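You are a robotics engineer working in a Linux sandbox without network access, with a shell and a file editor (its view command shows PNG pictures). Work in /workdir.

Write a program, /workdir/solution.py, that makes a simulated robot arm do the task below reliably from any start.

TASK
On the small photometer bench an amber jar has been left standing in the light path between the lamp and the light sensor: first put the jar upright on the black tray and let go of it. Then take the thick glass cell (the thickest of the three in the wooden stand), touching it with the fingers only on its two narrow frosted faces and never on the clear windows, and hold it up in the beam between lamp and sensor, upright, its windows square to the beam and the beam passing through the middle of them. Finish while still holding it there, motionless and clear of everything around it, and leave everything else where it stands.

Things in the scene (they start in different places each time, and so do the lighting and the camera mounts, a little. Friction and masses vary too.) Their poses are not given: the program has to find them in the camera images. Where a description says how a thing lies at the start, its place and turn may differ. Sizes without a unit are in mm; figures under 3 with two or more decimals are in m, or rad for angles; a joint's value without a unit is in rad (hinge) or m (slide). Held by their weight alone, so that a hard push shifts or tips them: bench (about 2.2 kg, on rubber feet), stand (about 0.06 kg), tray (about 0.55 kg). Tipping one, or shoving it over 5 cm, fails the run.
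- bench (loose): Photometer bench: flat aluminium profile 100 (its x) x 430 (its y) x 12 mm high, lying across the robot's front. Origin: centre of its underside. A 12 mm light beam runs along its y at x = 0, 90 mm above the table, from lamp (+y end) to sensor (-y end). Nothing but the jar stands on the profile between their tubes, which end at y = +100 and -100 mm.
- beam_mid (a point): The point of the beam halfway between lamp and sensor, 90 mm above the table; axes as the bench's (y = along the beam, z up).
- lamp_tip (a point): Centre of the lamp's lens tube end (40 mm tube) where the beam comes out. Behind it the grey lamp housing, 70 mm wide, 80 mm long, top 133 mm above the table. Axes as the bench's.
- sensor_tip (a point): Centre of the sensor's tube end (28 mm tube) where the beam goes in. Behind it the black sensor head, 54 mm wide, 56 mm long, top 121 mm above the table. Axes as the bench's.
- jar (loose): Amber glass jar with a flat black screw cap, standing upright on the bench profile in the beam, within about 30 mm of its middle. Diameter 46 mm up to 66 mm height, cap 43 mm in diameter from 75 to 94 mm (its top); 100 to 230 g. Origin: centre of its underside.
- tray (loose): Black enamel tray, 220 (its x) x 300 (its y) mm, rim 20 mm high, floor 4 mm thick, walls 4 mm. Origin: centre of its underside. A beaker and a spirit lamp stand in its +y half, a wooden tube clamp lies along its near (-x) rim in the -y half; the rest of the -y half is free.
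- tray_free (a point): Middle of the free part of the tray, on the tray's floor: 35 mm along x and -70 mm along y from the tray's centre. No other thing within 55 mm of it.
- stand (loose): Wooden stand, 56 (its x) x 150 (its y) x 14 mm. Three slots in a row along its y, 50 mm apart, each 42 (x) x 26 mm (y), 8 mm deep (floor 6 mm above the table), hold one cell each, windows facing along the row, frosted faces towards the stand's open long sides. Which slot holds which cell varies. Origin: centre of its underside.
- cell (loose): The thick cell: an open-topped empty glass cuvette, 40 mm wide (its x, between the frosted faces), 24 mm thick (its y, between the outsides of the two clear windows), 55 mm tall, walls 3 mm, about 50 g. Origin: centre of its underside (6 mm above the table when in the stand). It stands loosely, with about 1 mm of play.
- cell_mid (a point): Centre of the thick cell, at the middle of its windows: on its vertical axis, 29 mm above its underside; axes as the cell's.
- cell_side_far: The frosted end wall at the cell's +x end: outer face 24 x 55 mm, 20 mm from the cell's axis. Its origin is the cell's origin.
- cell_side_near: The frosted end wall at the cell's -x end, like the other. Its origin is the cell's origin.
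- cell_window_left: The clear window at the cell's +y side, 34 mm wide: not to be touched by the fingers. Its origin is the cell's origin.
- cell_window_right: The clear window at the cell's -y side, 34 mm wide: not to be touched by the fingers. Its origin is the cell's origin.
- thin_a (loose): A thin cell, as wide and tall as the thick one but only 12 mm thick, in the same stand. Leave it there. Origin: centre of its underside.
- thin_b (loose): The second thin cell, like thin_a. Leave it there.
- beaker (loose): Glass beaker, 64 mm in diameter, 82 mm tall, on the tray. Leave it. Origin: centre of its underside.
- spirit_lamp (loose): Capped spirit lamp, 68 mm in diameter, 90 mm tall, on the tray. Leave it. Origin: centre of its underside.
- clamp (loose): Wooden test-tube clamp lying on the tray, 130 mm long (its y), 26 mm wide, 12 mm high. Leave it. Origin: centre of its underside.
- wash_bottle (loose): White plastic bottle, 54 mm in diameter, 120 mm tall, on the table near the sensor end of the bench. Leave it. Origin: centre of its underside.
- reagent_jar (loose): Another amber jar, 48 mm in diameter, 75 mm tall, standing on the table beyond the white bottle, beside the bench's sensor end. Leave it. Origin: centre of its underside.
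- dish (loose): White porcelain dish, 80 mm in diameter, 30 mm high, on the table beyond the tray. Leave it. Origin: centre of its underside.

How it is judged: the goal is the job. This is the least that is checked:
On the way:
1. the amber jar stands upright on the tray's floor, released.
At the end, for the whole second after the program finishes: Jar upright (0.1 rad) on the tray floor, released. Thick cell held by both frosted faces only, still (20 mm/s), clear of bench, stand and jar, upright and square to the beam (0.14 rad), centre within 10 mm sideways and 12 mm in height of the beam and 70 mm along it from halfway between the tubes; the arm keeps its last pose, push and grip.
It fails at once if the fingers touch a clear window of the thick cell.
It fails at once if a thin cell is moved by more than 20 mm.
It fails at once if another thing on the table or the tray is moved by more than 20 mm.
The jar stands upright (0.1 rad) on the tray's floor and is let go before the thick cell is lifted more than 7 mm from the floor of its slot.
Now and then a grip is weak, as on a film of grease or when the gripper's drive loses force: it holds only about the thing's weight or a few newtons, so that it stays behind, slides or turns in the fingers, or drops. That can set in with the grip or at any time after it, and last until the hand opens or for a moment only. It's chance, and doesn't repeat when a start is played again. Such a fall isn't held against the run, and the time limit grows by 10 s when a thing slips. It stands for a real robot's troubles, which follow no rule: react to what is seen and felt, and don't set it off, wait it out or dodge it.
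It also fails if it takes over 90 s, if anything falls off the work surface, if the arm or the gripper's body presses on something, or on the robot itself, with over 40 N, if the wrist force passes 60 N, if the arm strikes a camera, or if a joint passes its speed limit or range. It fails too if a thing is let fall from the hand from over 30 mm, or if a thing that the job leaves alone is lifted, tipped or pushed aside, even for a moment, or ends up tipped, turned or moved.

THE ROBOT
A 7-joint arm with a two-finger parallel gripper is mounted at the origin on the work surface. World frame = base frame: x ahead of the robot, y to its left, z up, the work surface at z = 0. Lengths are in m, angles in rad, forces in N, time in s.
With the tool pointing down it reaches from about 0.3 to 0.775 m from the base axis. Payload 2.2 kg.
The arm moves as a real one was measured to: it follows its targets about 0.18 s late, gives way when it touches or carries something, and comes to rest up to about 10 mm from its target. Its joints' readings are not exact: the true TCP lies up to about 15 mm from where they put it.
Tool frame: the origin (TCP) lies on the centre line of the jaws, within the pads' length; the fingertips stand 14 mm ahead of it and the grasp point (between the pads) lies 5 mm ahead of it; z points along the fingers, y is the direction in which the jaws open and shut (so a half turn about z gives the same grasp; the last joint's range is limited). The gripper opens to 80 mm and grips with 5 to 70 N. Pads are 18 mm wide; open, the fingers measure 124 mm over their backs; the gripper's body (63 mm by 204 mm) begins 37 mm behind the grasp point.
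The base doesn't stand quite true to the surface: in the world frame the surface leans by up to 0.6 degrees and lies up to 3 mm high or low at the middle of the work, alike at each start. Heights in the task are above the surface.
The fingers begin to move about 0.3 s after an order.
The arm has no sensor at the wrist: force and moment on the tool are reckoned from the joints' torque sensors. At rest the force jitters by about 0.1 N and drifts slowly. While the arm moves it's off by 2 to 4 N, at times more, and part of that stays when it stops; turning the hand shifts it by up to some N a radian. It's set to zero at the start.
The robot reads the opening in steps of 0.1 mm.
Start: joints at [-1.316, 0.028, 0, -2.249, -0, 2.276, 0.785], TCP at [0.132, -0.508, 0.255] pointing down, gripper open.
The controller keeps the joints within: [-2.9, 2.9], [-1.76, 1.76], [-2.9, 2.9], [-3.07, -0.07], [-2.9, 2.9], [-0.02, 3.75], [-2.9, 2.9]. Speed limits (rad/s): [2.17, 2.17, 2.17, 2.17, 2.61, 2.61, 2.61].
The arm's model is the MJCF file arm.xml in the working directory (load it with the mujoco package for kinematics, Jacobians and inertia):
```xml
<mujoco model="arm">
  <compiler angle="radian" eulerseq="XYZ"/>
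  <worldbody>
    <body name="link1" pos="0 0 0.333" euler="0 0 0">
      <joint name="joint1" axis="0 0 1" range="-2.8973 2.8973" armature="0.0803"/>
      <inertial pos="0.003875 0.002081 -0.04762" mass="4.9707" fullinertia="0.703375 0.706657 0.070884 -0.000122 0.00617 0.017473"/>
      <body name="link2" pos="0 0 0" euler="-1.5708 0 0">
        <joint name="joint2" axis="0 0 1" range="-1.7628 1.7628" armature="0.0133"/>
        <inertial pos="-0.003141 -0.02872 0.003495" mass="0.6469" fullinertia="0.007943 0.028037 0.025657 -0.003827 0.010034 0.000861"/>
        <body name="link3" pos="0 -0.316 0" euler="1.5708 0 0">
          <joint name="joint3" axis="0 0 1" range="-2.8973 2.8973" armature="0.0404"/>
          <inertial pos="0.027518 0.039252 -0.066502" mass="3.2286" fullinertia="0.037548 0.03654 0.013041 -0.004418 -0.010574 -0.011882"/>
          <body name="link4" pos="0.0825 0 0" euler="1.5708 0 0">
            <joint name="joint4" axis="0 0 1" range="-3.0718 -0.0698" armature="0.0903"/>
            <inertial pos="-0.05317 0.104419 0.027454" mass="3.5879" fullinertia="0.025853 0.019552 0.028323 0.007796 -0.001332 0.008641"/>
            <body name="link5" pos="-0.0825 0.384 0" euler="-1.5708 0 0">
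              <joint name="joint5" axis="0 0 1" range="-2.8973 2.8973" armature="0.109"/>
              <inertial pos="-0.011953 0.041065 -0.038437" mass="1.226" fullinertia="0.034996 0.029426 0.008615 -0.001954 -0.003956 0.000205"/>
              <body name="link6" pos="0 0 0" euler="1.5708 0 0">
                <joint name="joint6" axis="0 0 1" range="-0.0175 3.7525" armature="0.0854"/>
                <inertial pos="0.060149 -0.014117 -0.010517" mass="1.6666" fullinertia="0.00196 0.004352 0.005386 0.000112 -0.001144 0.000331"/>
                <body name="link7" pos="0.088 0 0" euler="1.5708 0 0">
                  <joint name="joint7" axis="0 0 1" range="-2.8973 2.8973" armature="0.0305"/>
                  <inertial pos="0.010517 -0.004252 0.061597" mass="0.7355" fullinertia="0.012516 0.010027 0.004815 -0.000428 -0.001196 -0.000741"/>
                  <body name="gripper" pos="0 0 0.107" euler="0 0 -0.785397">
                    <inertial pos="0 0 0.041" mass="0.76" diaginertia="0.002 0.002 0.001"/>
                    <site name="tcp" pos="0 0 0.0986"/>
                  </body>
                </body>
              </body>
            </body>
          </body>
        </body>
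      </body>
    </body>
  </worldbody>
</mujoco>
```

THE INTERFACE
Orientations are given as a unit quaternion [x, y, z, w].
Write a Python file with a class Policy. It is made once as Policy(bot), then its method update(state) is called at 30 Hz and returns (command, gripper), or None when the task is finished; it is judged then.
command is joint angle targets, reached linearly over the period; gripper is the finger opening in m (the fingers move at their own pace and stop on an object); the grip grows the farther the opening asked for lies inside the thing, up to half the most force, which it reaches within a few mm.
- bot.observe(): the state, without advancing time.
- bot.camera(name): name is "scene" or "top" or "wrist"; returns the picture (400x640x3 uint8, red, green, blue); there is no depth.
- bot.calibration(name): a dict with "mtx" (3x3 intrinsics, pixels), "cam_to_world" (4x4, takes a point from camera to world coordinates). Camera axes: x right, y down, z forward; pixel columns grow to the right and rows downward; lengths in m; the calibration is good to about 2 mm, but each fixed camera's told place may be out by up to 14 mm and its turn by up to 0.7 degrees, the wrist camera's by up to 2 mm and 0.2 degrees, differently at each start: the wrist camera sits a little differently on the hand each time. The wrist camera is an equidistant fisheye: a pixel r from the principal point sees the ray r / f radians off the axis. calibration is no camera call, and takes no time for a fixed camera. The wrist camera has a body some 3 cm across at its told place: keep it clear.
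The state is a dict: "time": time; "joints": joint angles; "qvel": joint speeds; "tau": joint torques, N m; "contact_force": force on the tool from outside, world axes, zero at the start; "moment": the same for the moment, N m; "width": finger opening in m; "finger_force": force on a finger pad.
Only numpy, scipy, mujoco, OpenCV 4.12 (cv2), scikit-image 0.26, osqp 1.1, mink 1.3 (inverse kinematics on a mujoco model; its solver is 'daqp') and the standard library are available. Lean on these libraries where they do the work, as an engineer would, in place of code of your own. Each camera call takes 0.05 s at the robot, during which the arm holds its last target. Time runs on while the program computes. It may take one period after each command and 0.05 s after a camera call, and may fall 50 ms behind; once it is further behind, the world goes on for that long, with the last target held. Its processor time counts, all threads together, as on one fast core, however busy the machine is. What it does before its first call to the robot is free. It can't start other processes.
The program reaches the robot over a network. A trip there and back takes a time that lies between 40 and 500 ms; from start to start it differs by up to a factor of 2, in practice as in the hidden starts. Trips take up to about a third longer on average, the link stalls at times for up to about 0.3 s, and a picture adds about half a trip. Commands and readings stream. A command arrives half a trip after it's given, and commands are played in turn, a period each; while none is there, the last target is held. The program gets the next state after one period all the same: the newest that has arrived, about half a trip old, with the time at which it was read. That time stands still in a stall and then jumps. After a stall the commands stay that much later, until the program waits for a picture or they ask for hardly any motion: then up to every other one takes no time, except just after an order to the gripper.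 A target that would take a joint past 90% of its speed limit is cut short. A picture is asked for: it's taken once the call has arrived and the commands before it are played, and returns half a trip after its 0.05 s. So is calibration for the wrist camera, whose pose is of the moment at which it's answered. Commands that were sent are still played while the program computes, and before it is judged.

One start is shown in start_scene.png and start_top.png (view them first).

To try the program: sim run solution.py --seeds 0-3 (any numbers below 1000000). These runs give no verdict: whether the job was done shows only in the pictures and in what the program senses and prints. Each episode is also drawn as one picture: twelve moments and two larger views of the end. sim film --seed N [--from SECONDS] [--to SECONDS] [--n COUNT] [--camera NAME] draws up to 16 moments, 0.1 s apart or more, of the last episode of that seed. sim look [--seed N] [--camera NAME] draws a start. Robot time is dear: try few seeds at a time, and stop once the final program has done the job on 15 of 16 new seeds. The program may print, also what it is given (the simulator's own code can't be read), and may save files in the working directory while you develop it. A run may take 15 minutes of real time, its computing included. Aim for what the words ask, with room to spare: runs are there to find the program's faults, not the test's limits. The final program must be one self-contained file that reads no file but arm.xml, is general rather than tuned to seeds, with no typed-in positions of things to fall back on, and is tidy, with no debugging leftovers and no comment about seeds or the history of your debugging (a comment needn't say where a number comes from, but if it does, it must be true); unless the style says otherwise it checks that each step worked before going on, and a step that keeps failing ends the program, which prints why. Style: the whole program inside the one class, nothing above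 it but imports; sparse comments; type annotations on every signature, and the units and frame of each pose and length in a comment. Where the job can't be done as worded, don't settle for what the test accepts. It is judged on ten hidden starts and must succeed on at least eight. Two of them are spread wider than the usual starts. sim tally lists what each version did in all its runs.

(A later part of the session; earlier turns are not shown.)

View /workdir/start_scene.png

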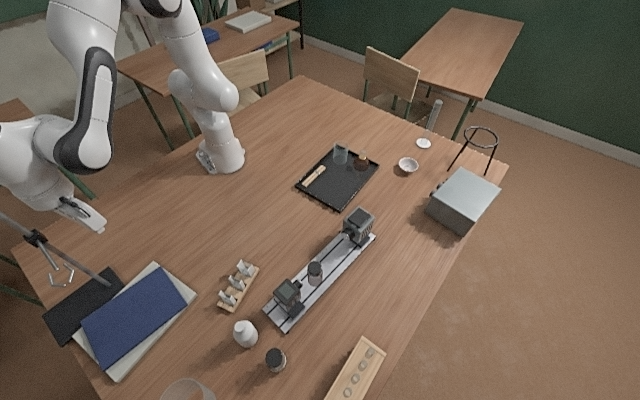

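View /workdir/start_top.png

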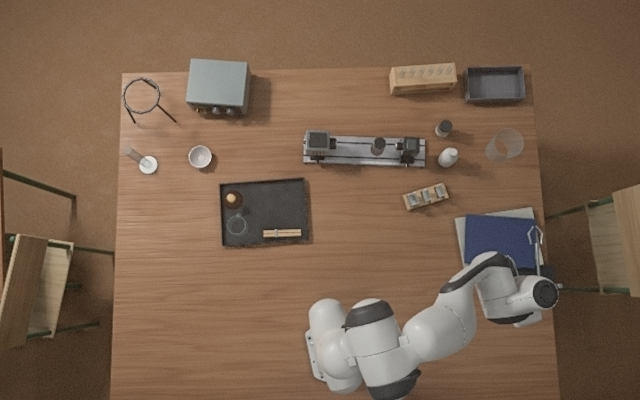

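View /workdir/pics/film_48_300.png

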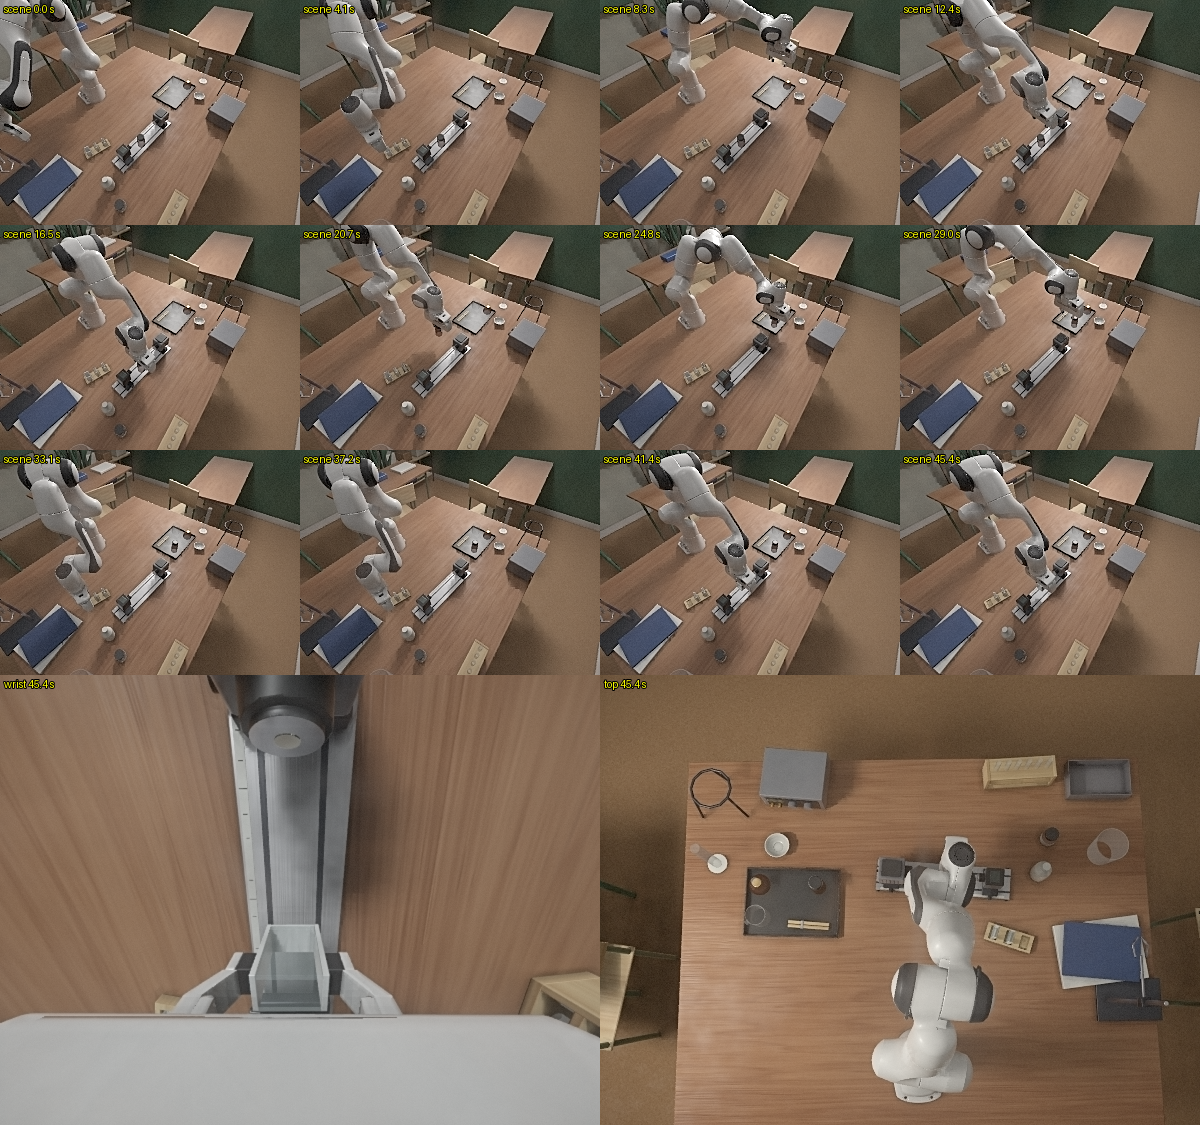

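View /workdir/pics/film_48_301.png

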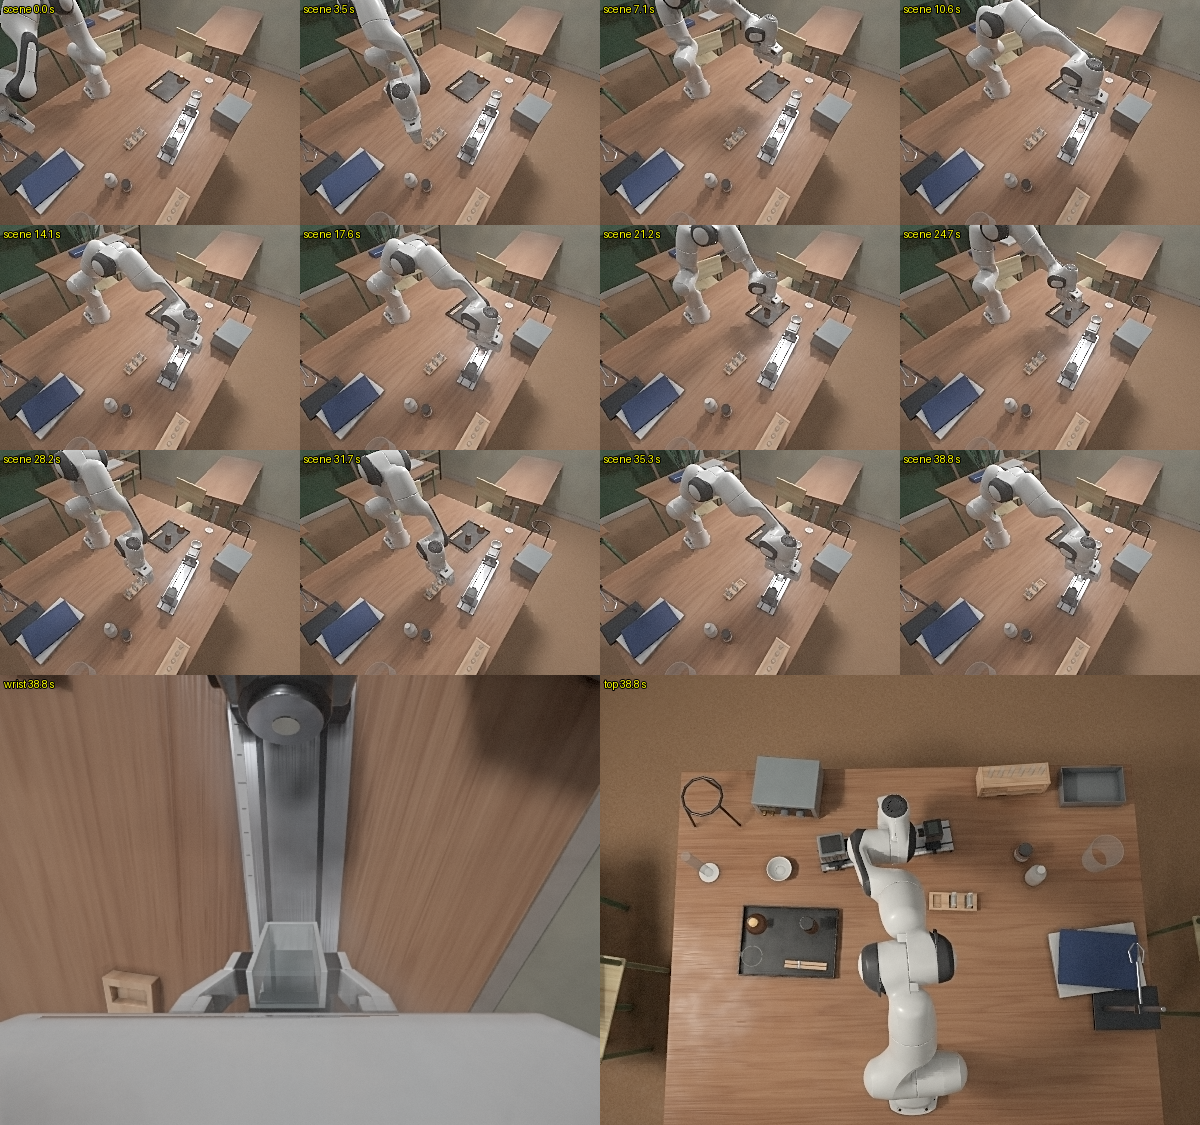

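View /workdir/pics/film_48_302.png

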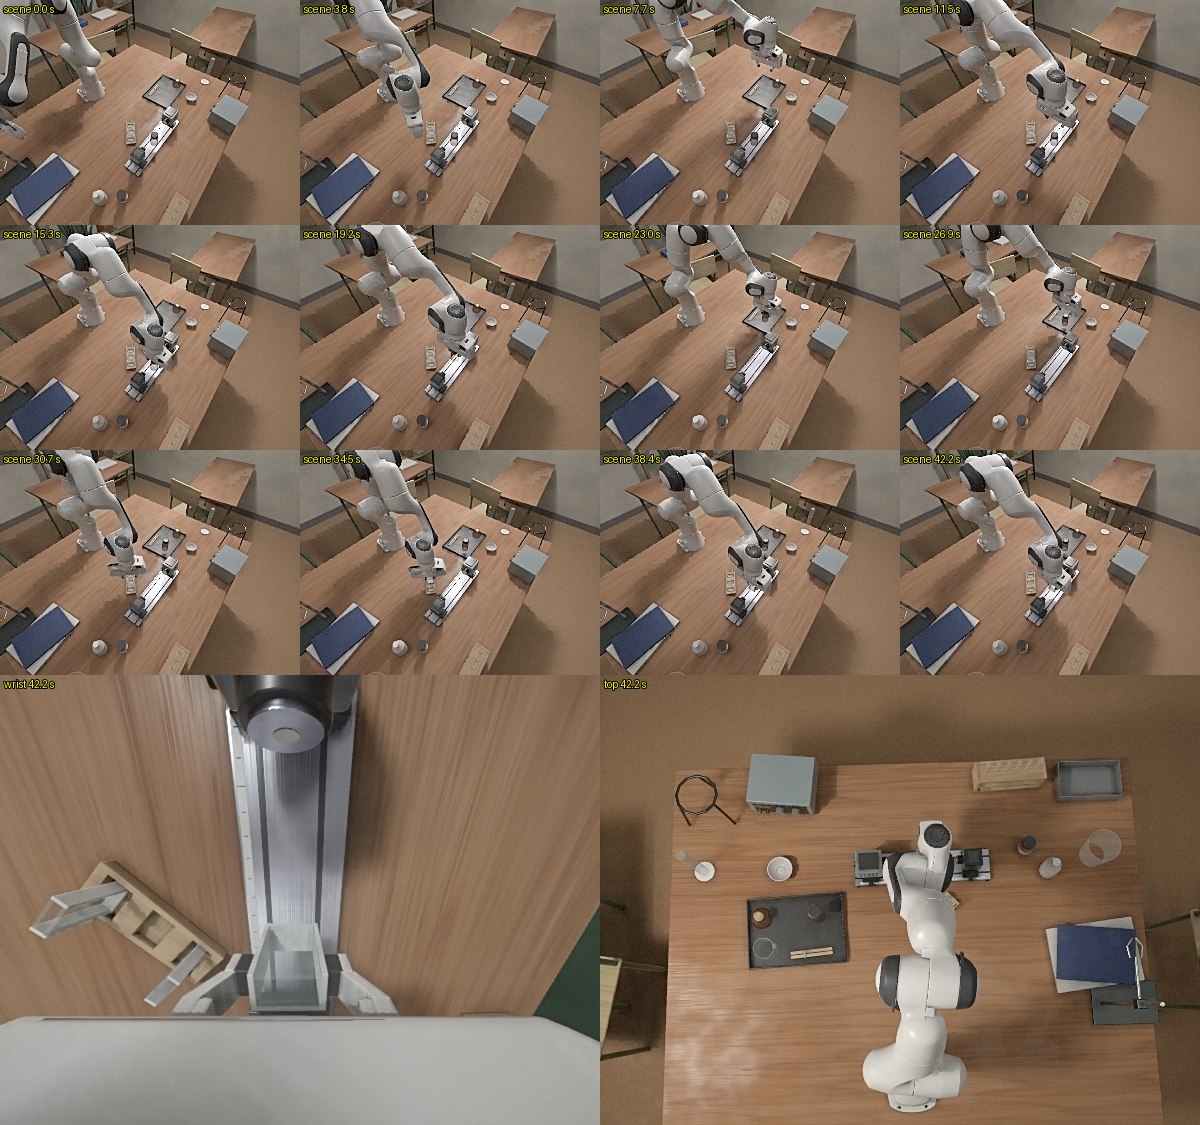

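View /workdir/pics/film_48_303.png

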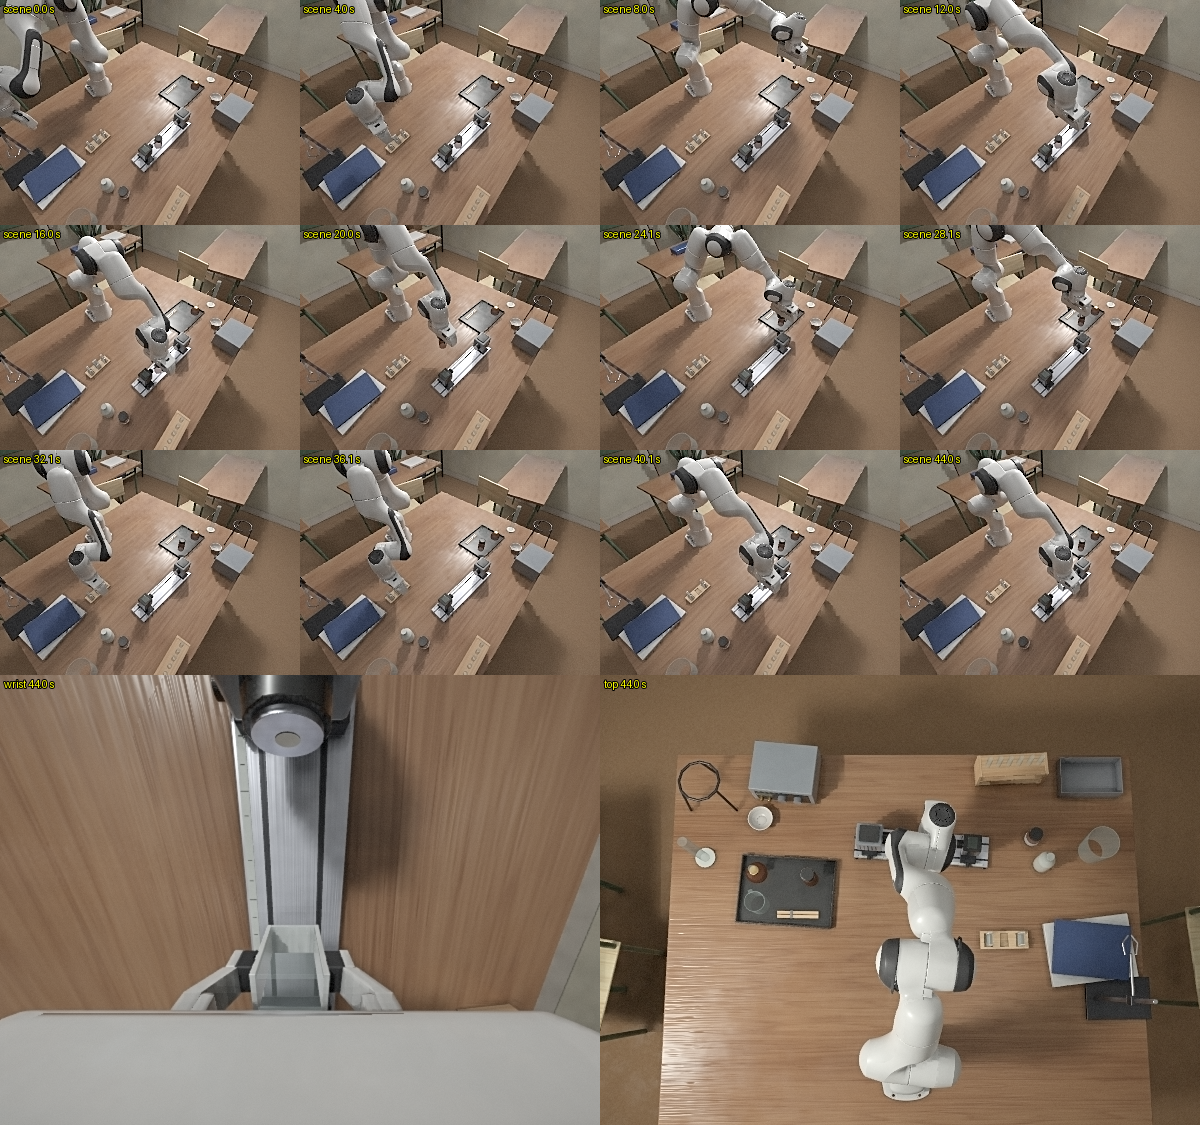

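```bash
cd /workdir && sim run solution.py --seeds 304-307 2>&1 | tail -40
```

```text
seed 304: ran (38.76 s, 0.83 s of it while the program computed)
  peaks (forces smoothed over 0.04 s; joint_speed as a share of its limit): {'wrist_N': 8.74, 'joint_speed': 0.49}
  printed:
    Done at 37.4 s: the jar is on the tray and the thick cell is in the beam.
seed 305: ran (43.48 s, 0.79 s of it while the program computed)
  peaks (forces smoothed over 0.04 s; joint_speed as a share of its limit): {'wrist_N': 7.13, 'joint_speed': 0.48}
  printed:
    Done at 42.0 s: the jar is on the tray and the thick cell is in the beam.
seed 306: ran (42.26 s, 0.88 s of it while the program computed)
  peaks (forces smoothed over 0.04 s; joint_speed as a share of its limit): {'wrist_N': 9.46, 'joint_speed': 0.49}
  printed:
    Done at 40.9 s: the jar is on the tray and the thick cell is in the beam.
seed 307: ran (40.28 s, 0.89 s of it while the program computed)
  peaks (forces smoothed over 0.04 s; joint_speed as a share of its limit): {'wrist_N': 8.5, 'joint_speed': 0.5}
  printed:
    Done at 38.9 s: the jar is on the tray and the thick cell is in the beam.
seed 304 drawn, picture: /workdir/pics/film_52_304.png
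seed 305 drawn, picture: /workdir/pics/film_52_305.png
seed 306 drawn, picture: /workdir/pics/film_52_306.png
seed 307 drawn, picture: /workdir/pics/film_52_307.png
4 run
```

View /workdir/pics/film_52_304.png

View /workdir/pics/film_52_305.png

View /workdir/pics/film_52_306.png

View /workdir/pics/film_52_307.png

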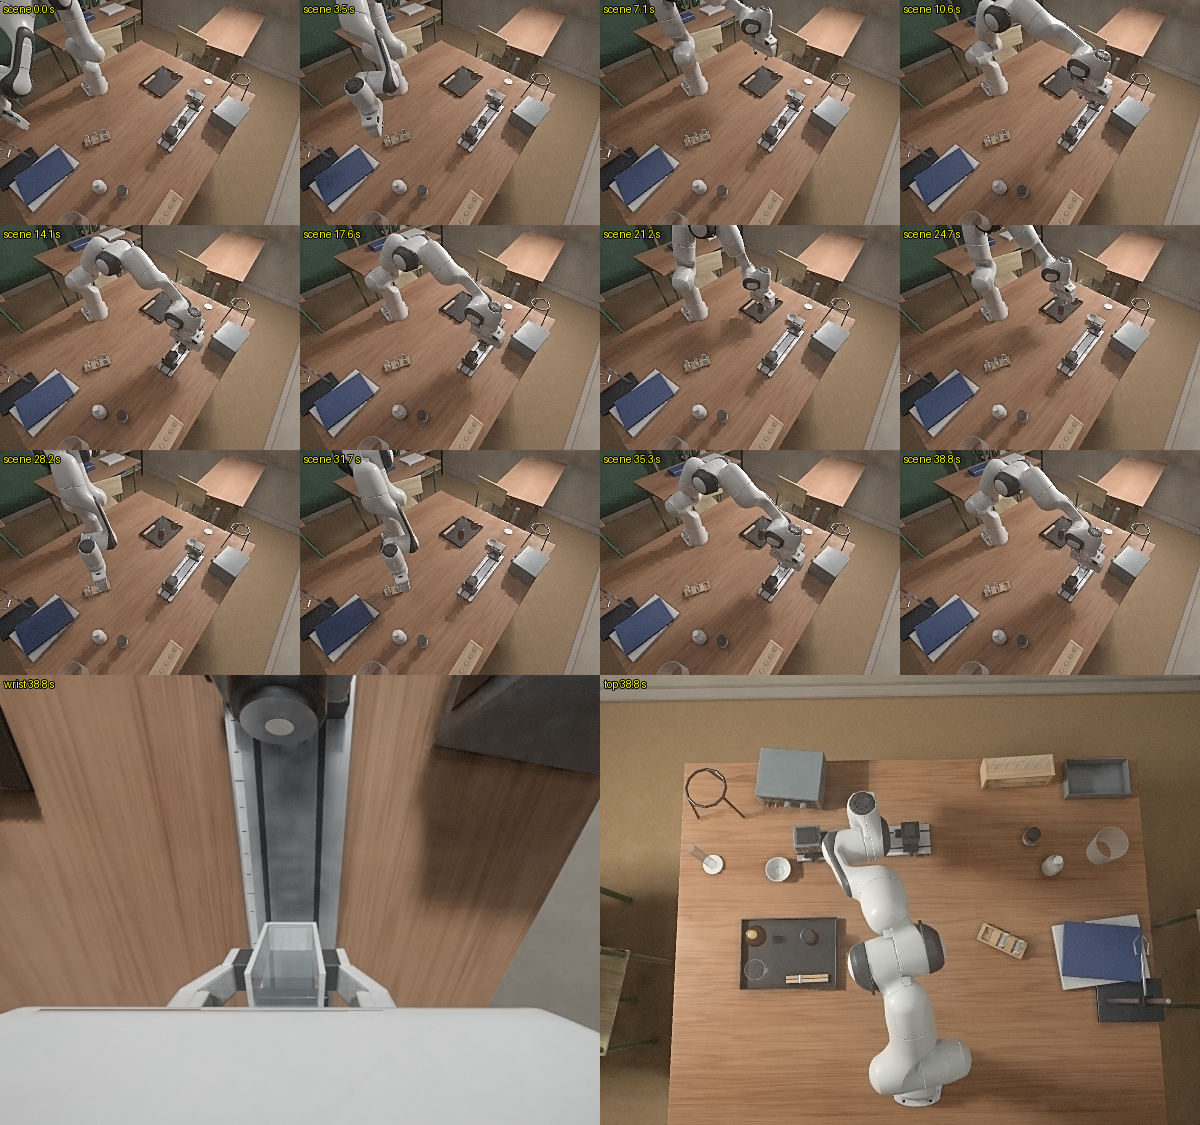

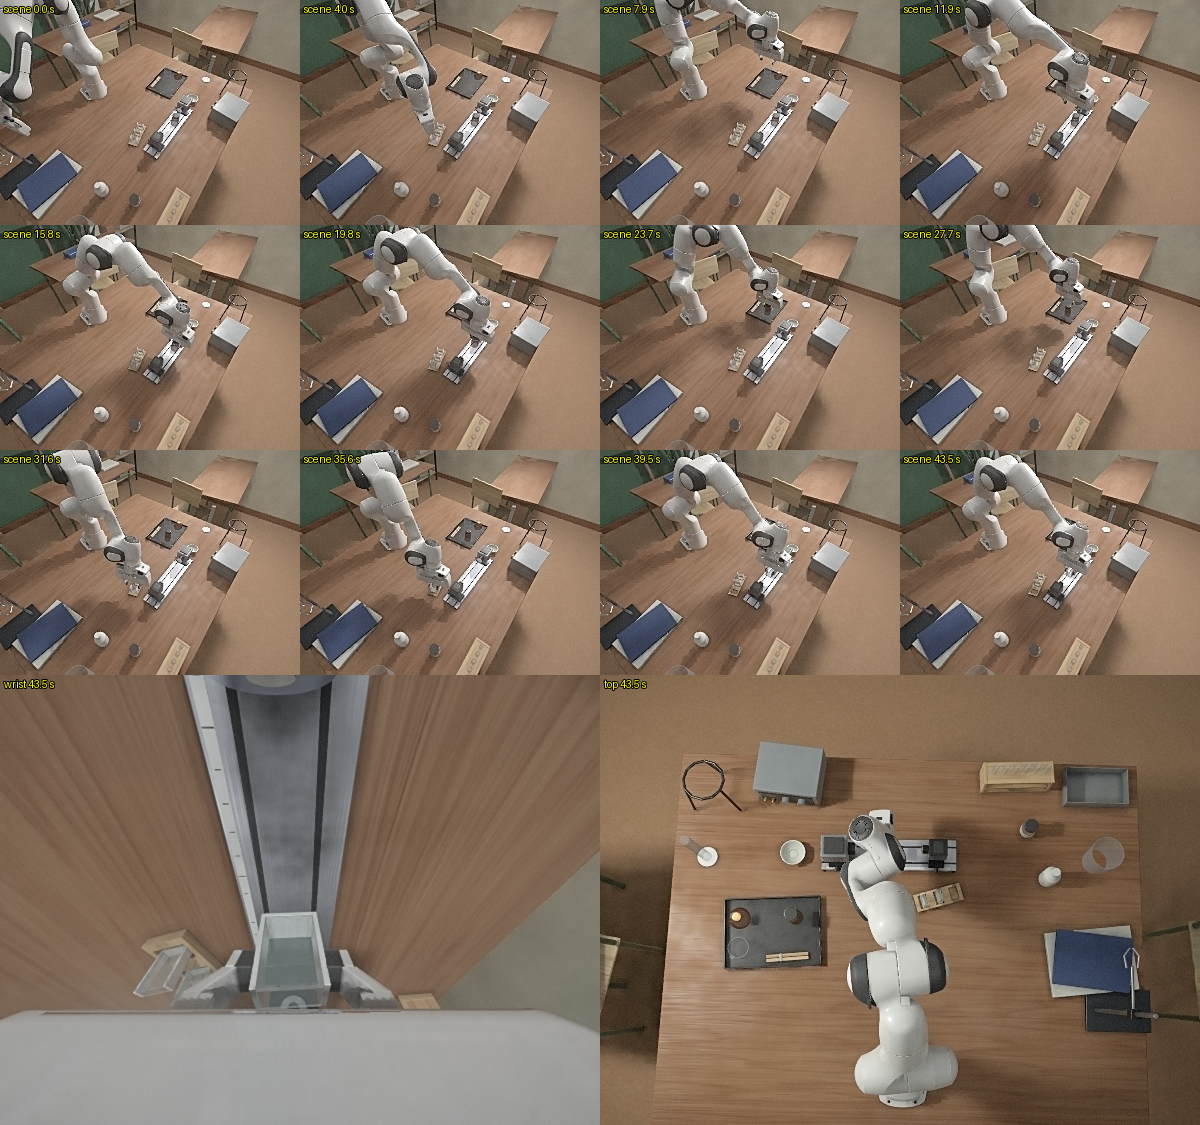

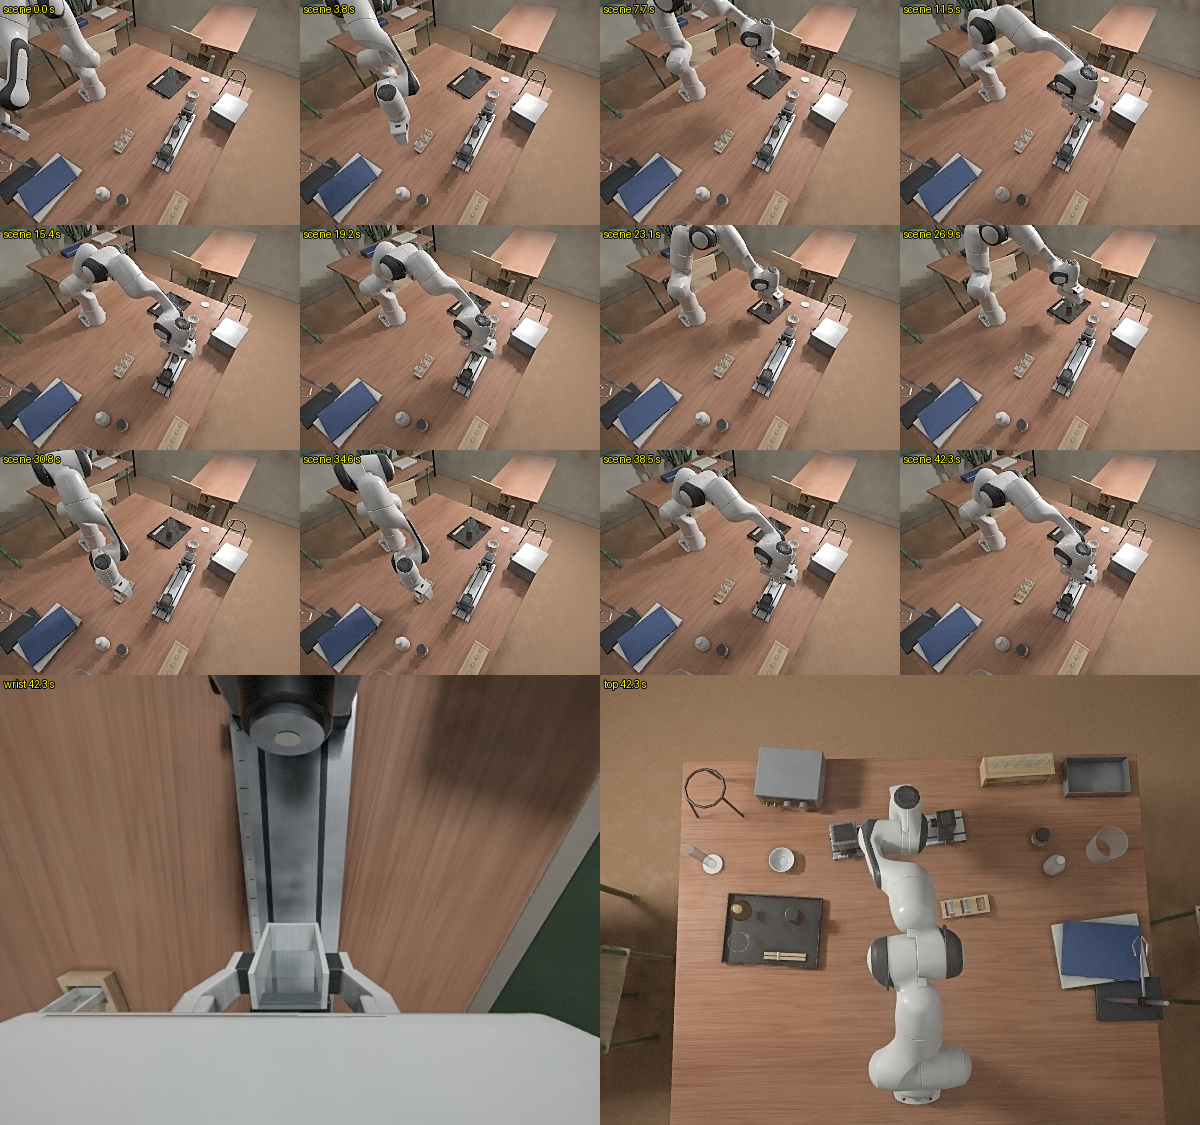

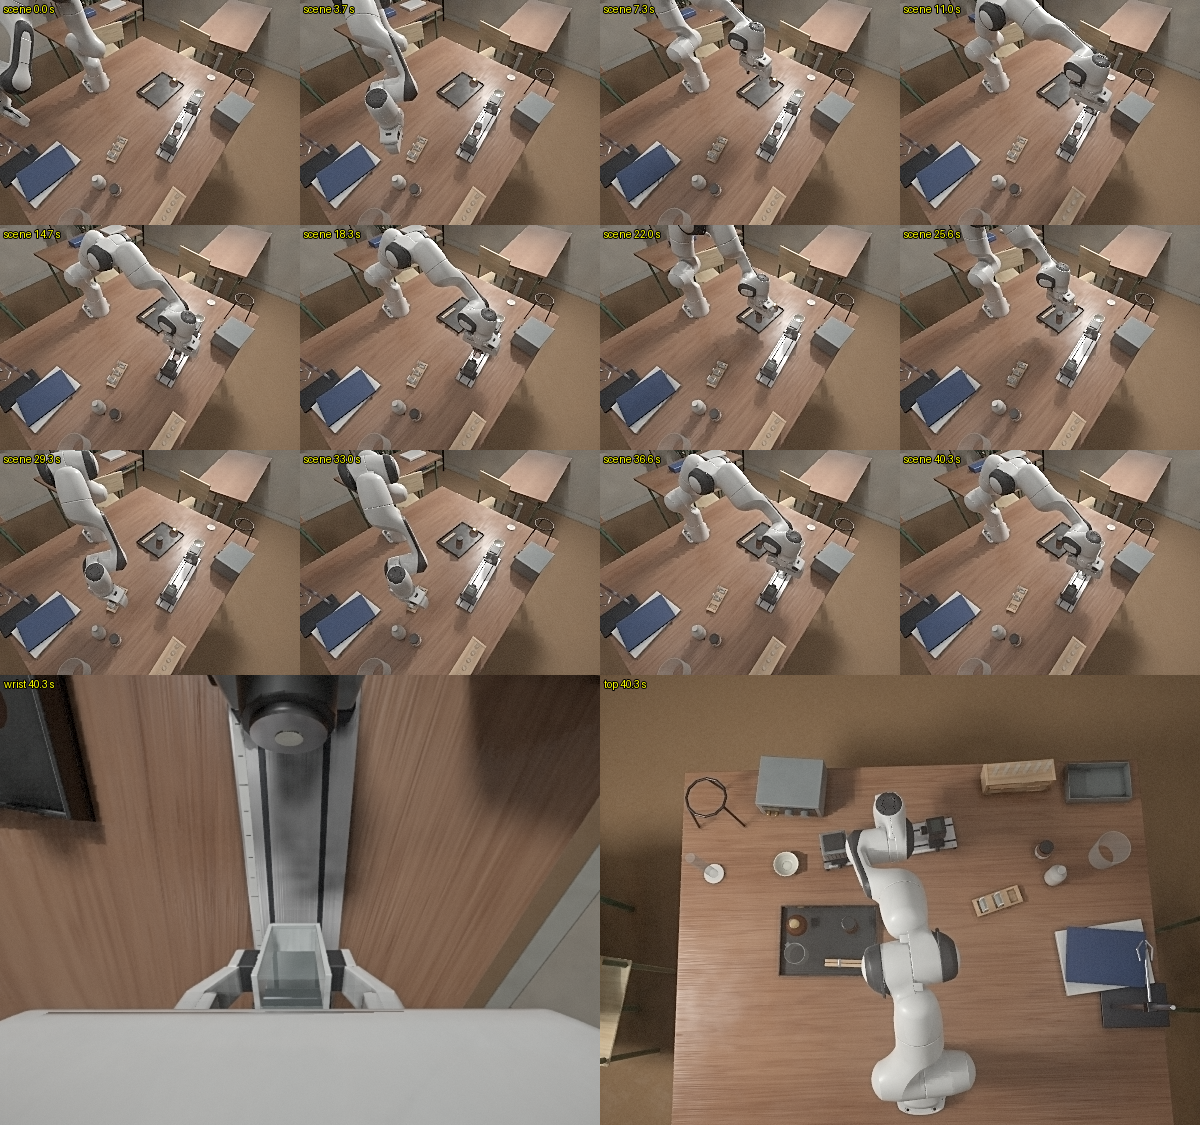

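```bash
cd /workdir && sim run solution.py --seeds 308-311 2>&1 | tail -40
```

```text
seed 308: ran (41.14 s, 0.87 s of it while the program computed)
  peaks (forces smoothed over 0.04 s; joint_speed as a share of its limit): {'wrist_N': 6.39, 'joint_speed': 0.49}
  printed:
    Done at 39.8 s: the jar is on the tray and the thick cell is in the beam.
seed 309: ran (51.26 s, 0.95 s of it while the program computed)
  peaks (forces smoothed over 0.04 s; joint_speed as a share of its limit): {'wrist_N': 13.59, 'joint_speed': 0.49}
  printed:
    The grip on the jar is not good at 16.3 s.
    The grip on the jar is not good at 28.6 s.
    Done at 49.9 s: the jar is on the tray and the thick cell is in the beam.
seed 310: ran (41.83 s, 1.82 s of it while the program computed)
  peaks (forces smoothed over 0.04 s; joint_speed as a share of its limit): {'wrist_N': 10.23, 'joint_speed': 0.5}
  printed:
    Done at 40.1 s: the jar is on the tray and the thick cell is in the beam.
seed 311: ran (39.39 s, 0.88 s of it while the program computed)
  peaks (forces smoothed over 0.04 s; joint_speed as a share of its limit): {'wrist_N': 10.35, 'joint_speed': 0.5}
  printed:
    Done at 38.0 s: the jar is on the tray and the thick cell is in the beam.
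seed 308 drawn, picture: /workdir/pics/film_56_308.png
seed 309 drawn, picture: /workdir/pics/film_56_309.png
seed 310 drawn, picture: /workdir/pics/film_56_310.png
seed 311 drawn, picture: /workdir/pics/film_56_311.png
4 run
```

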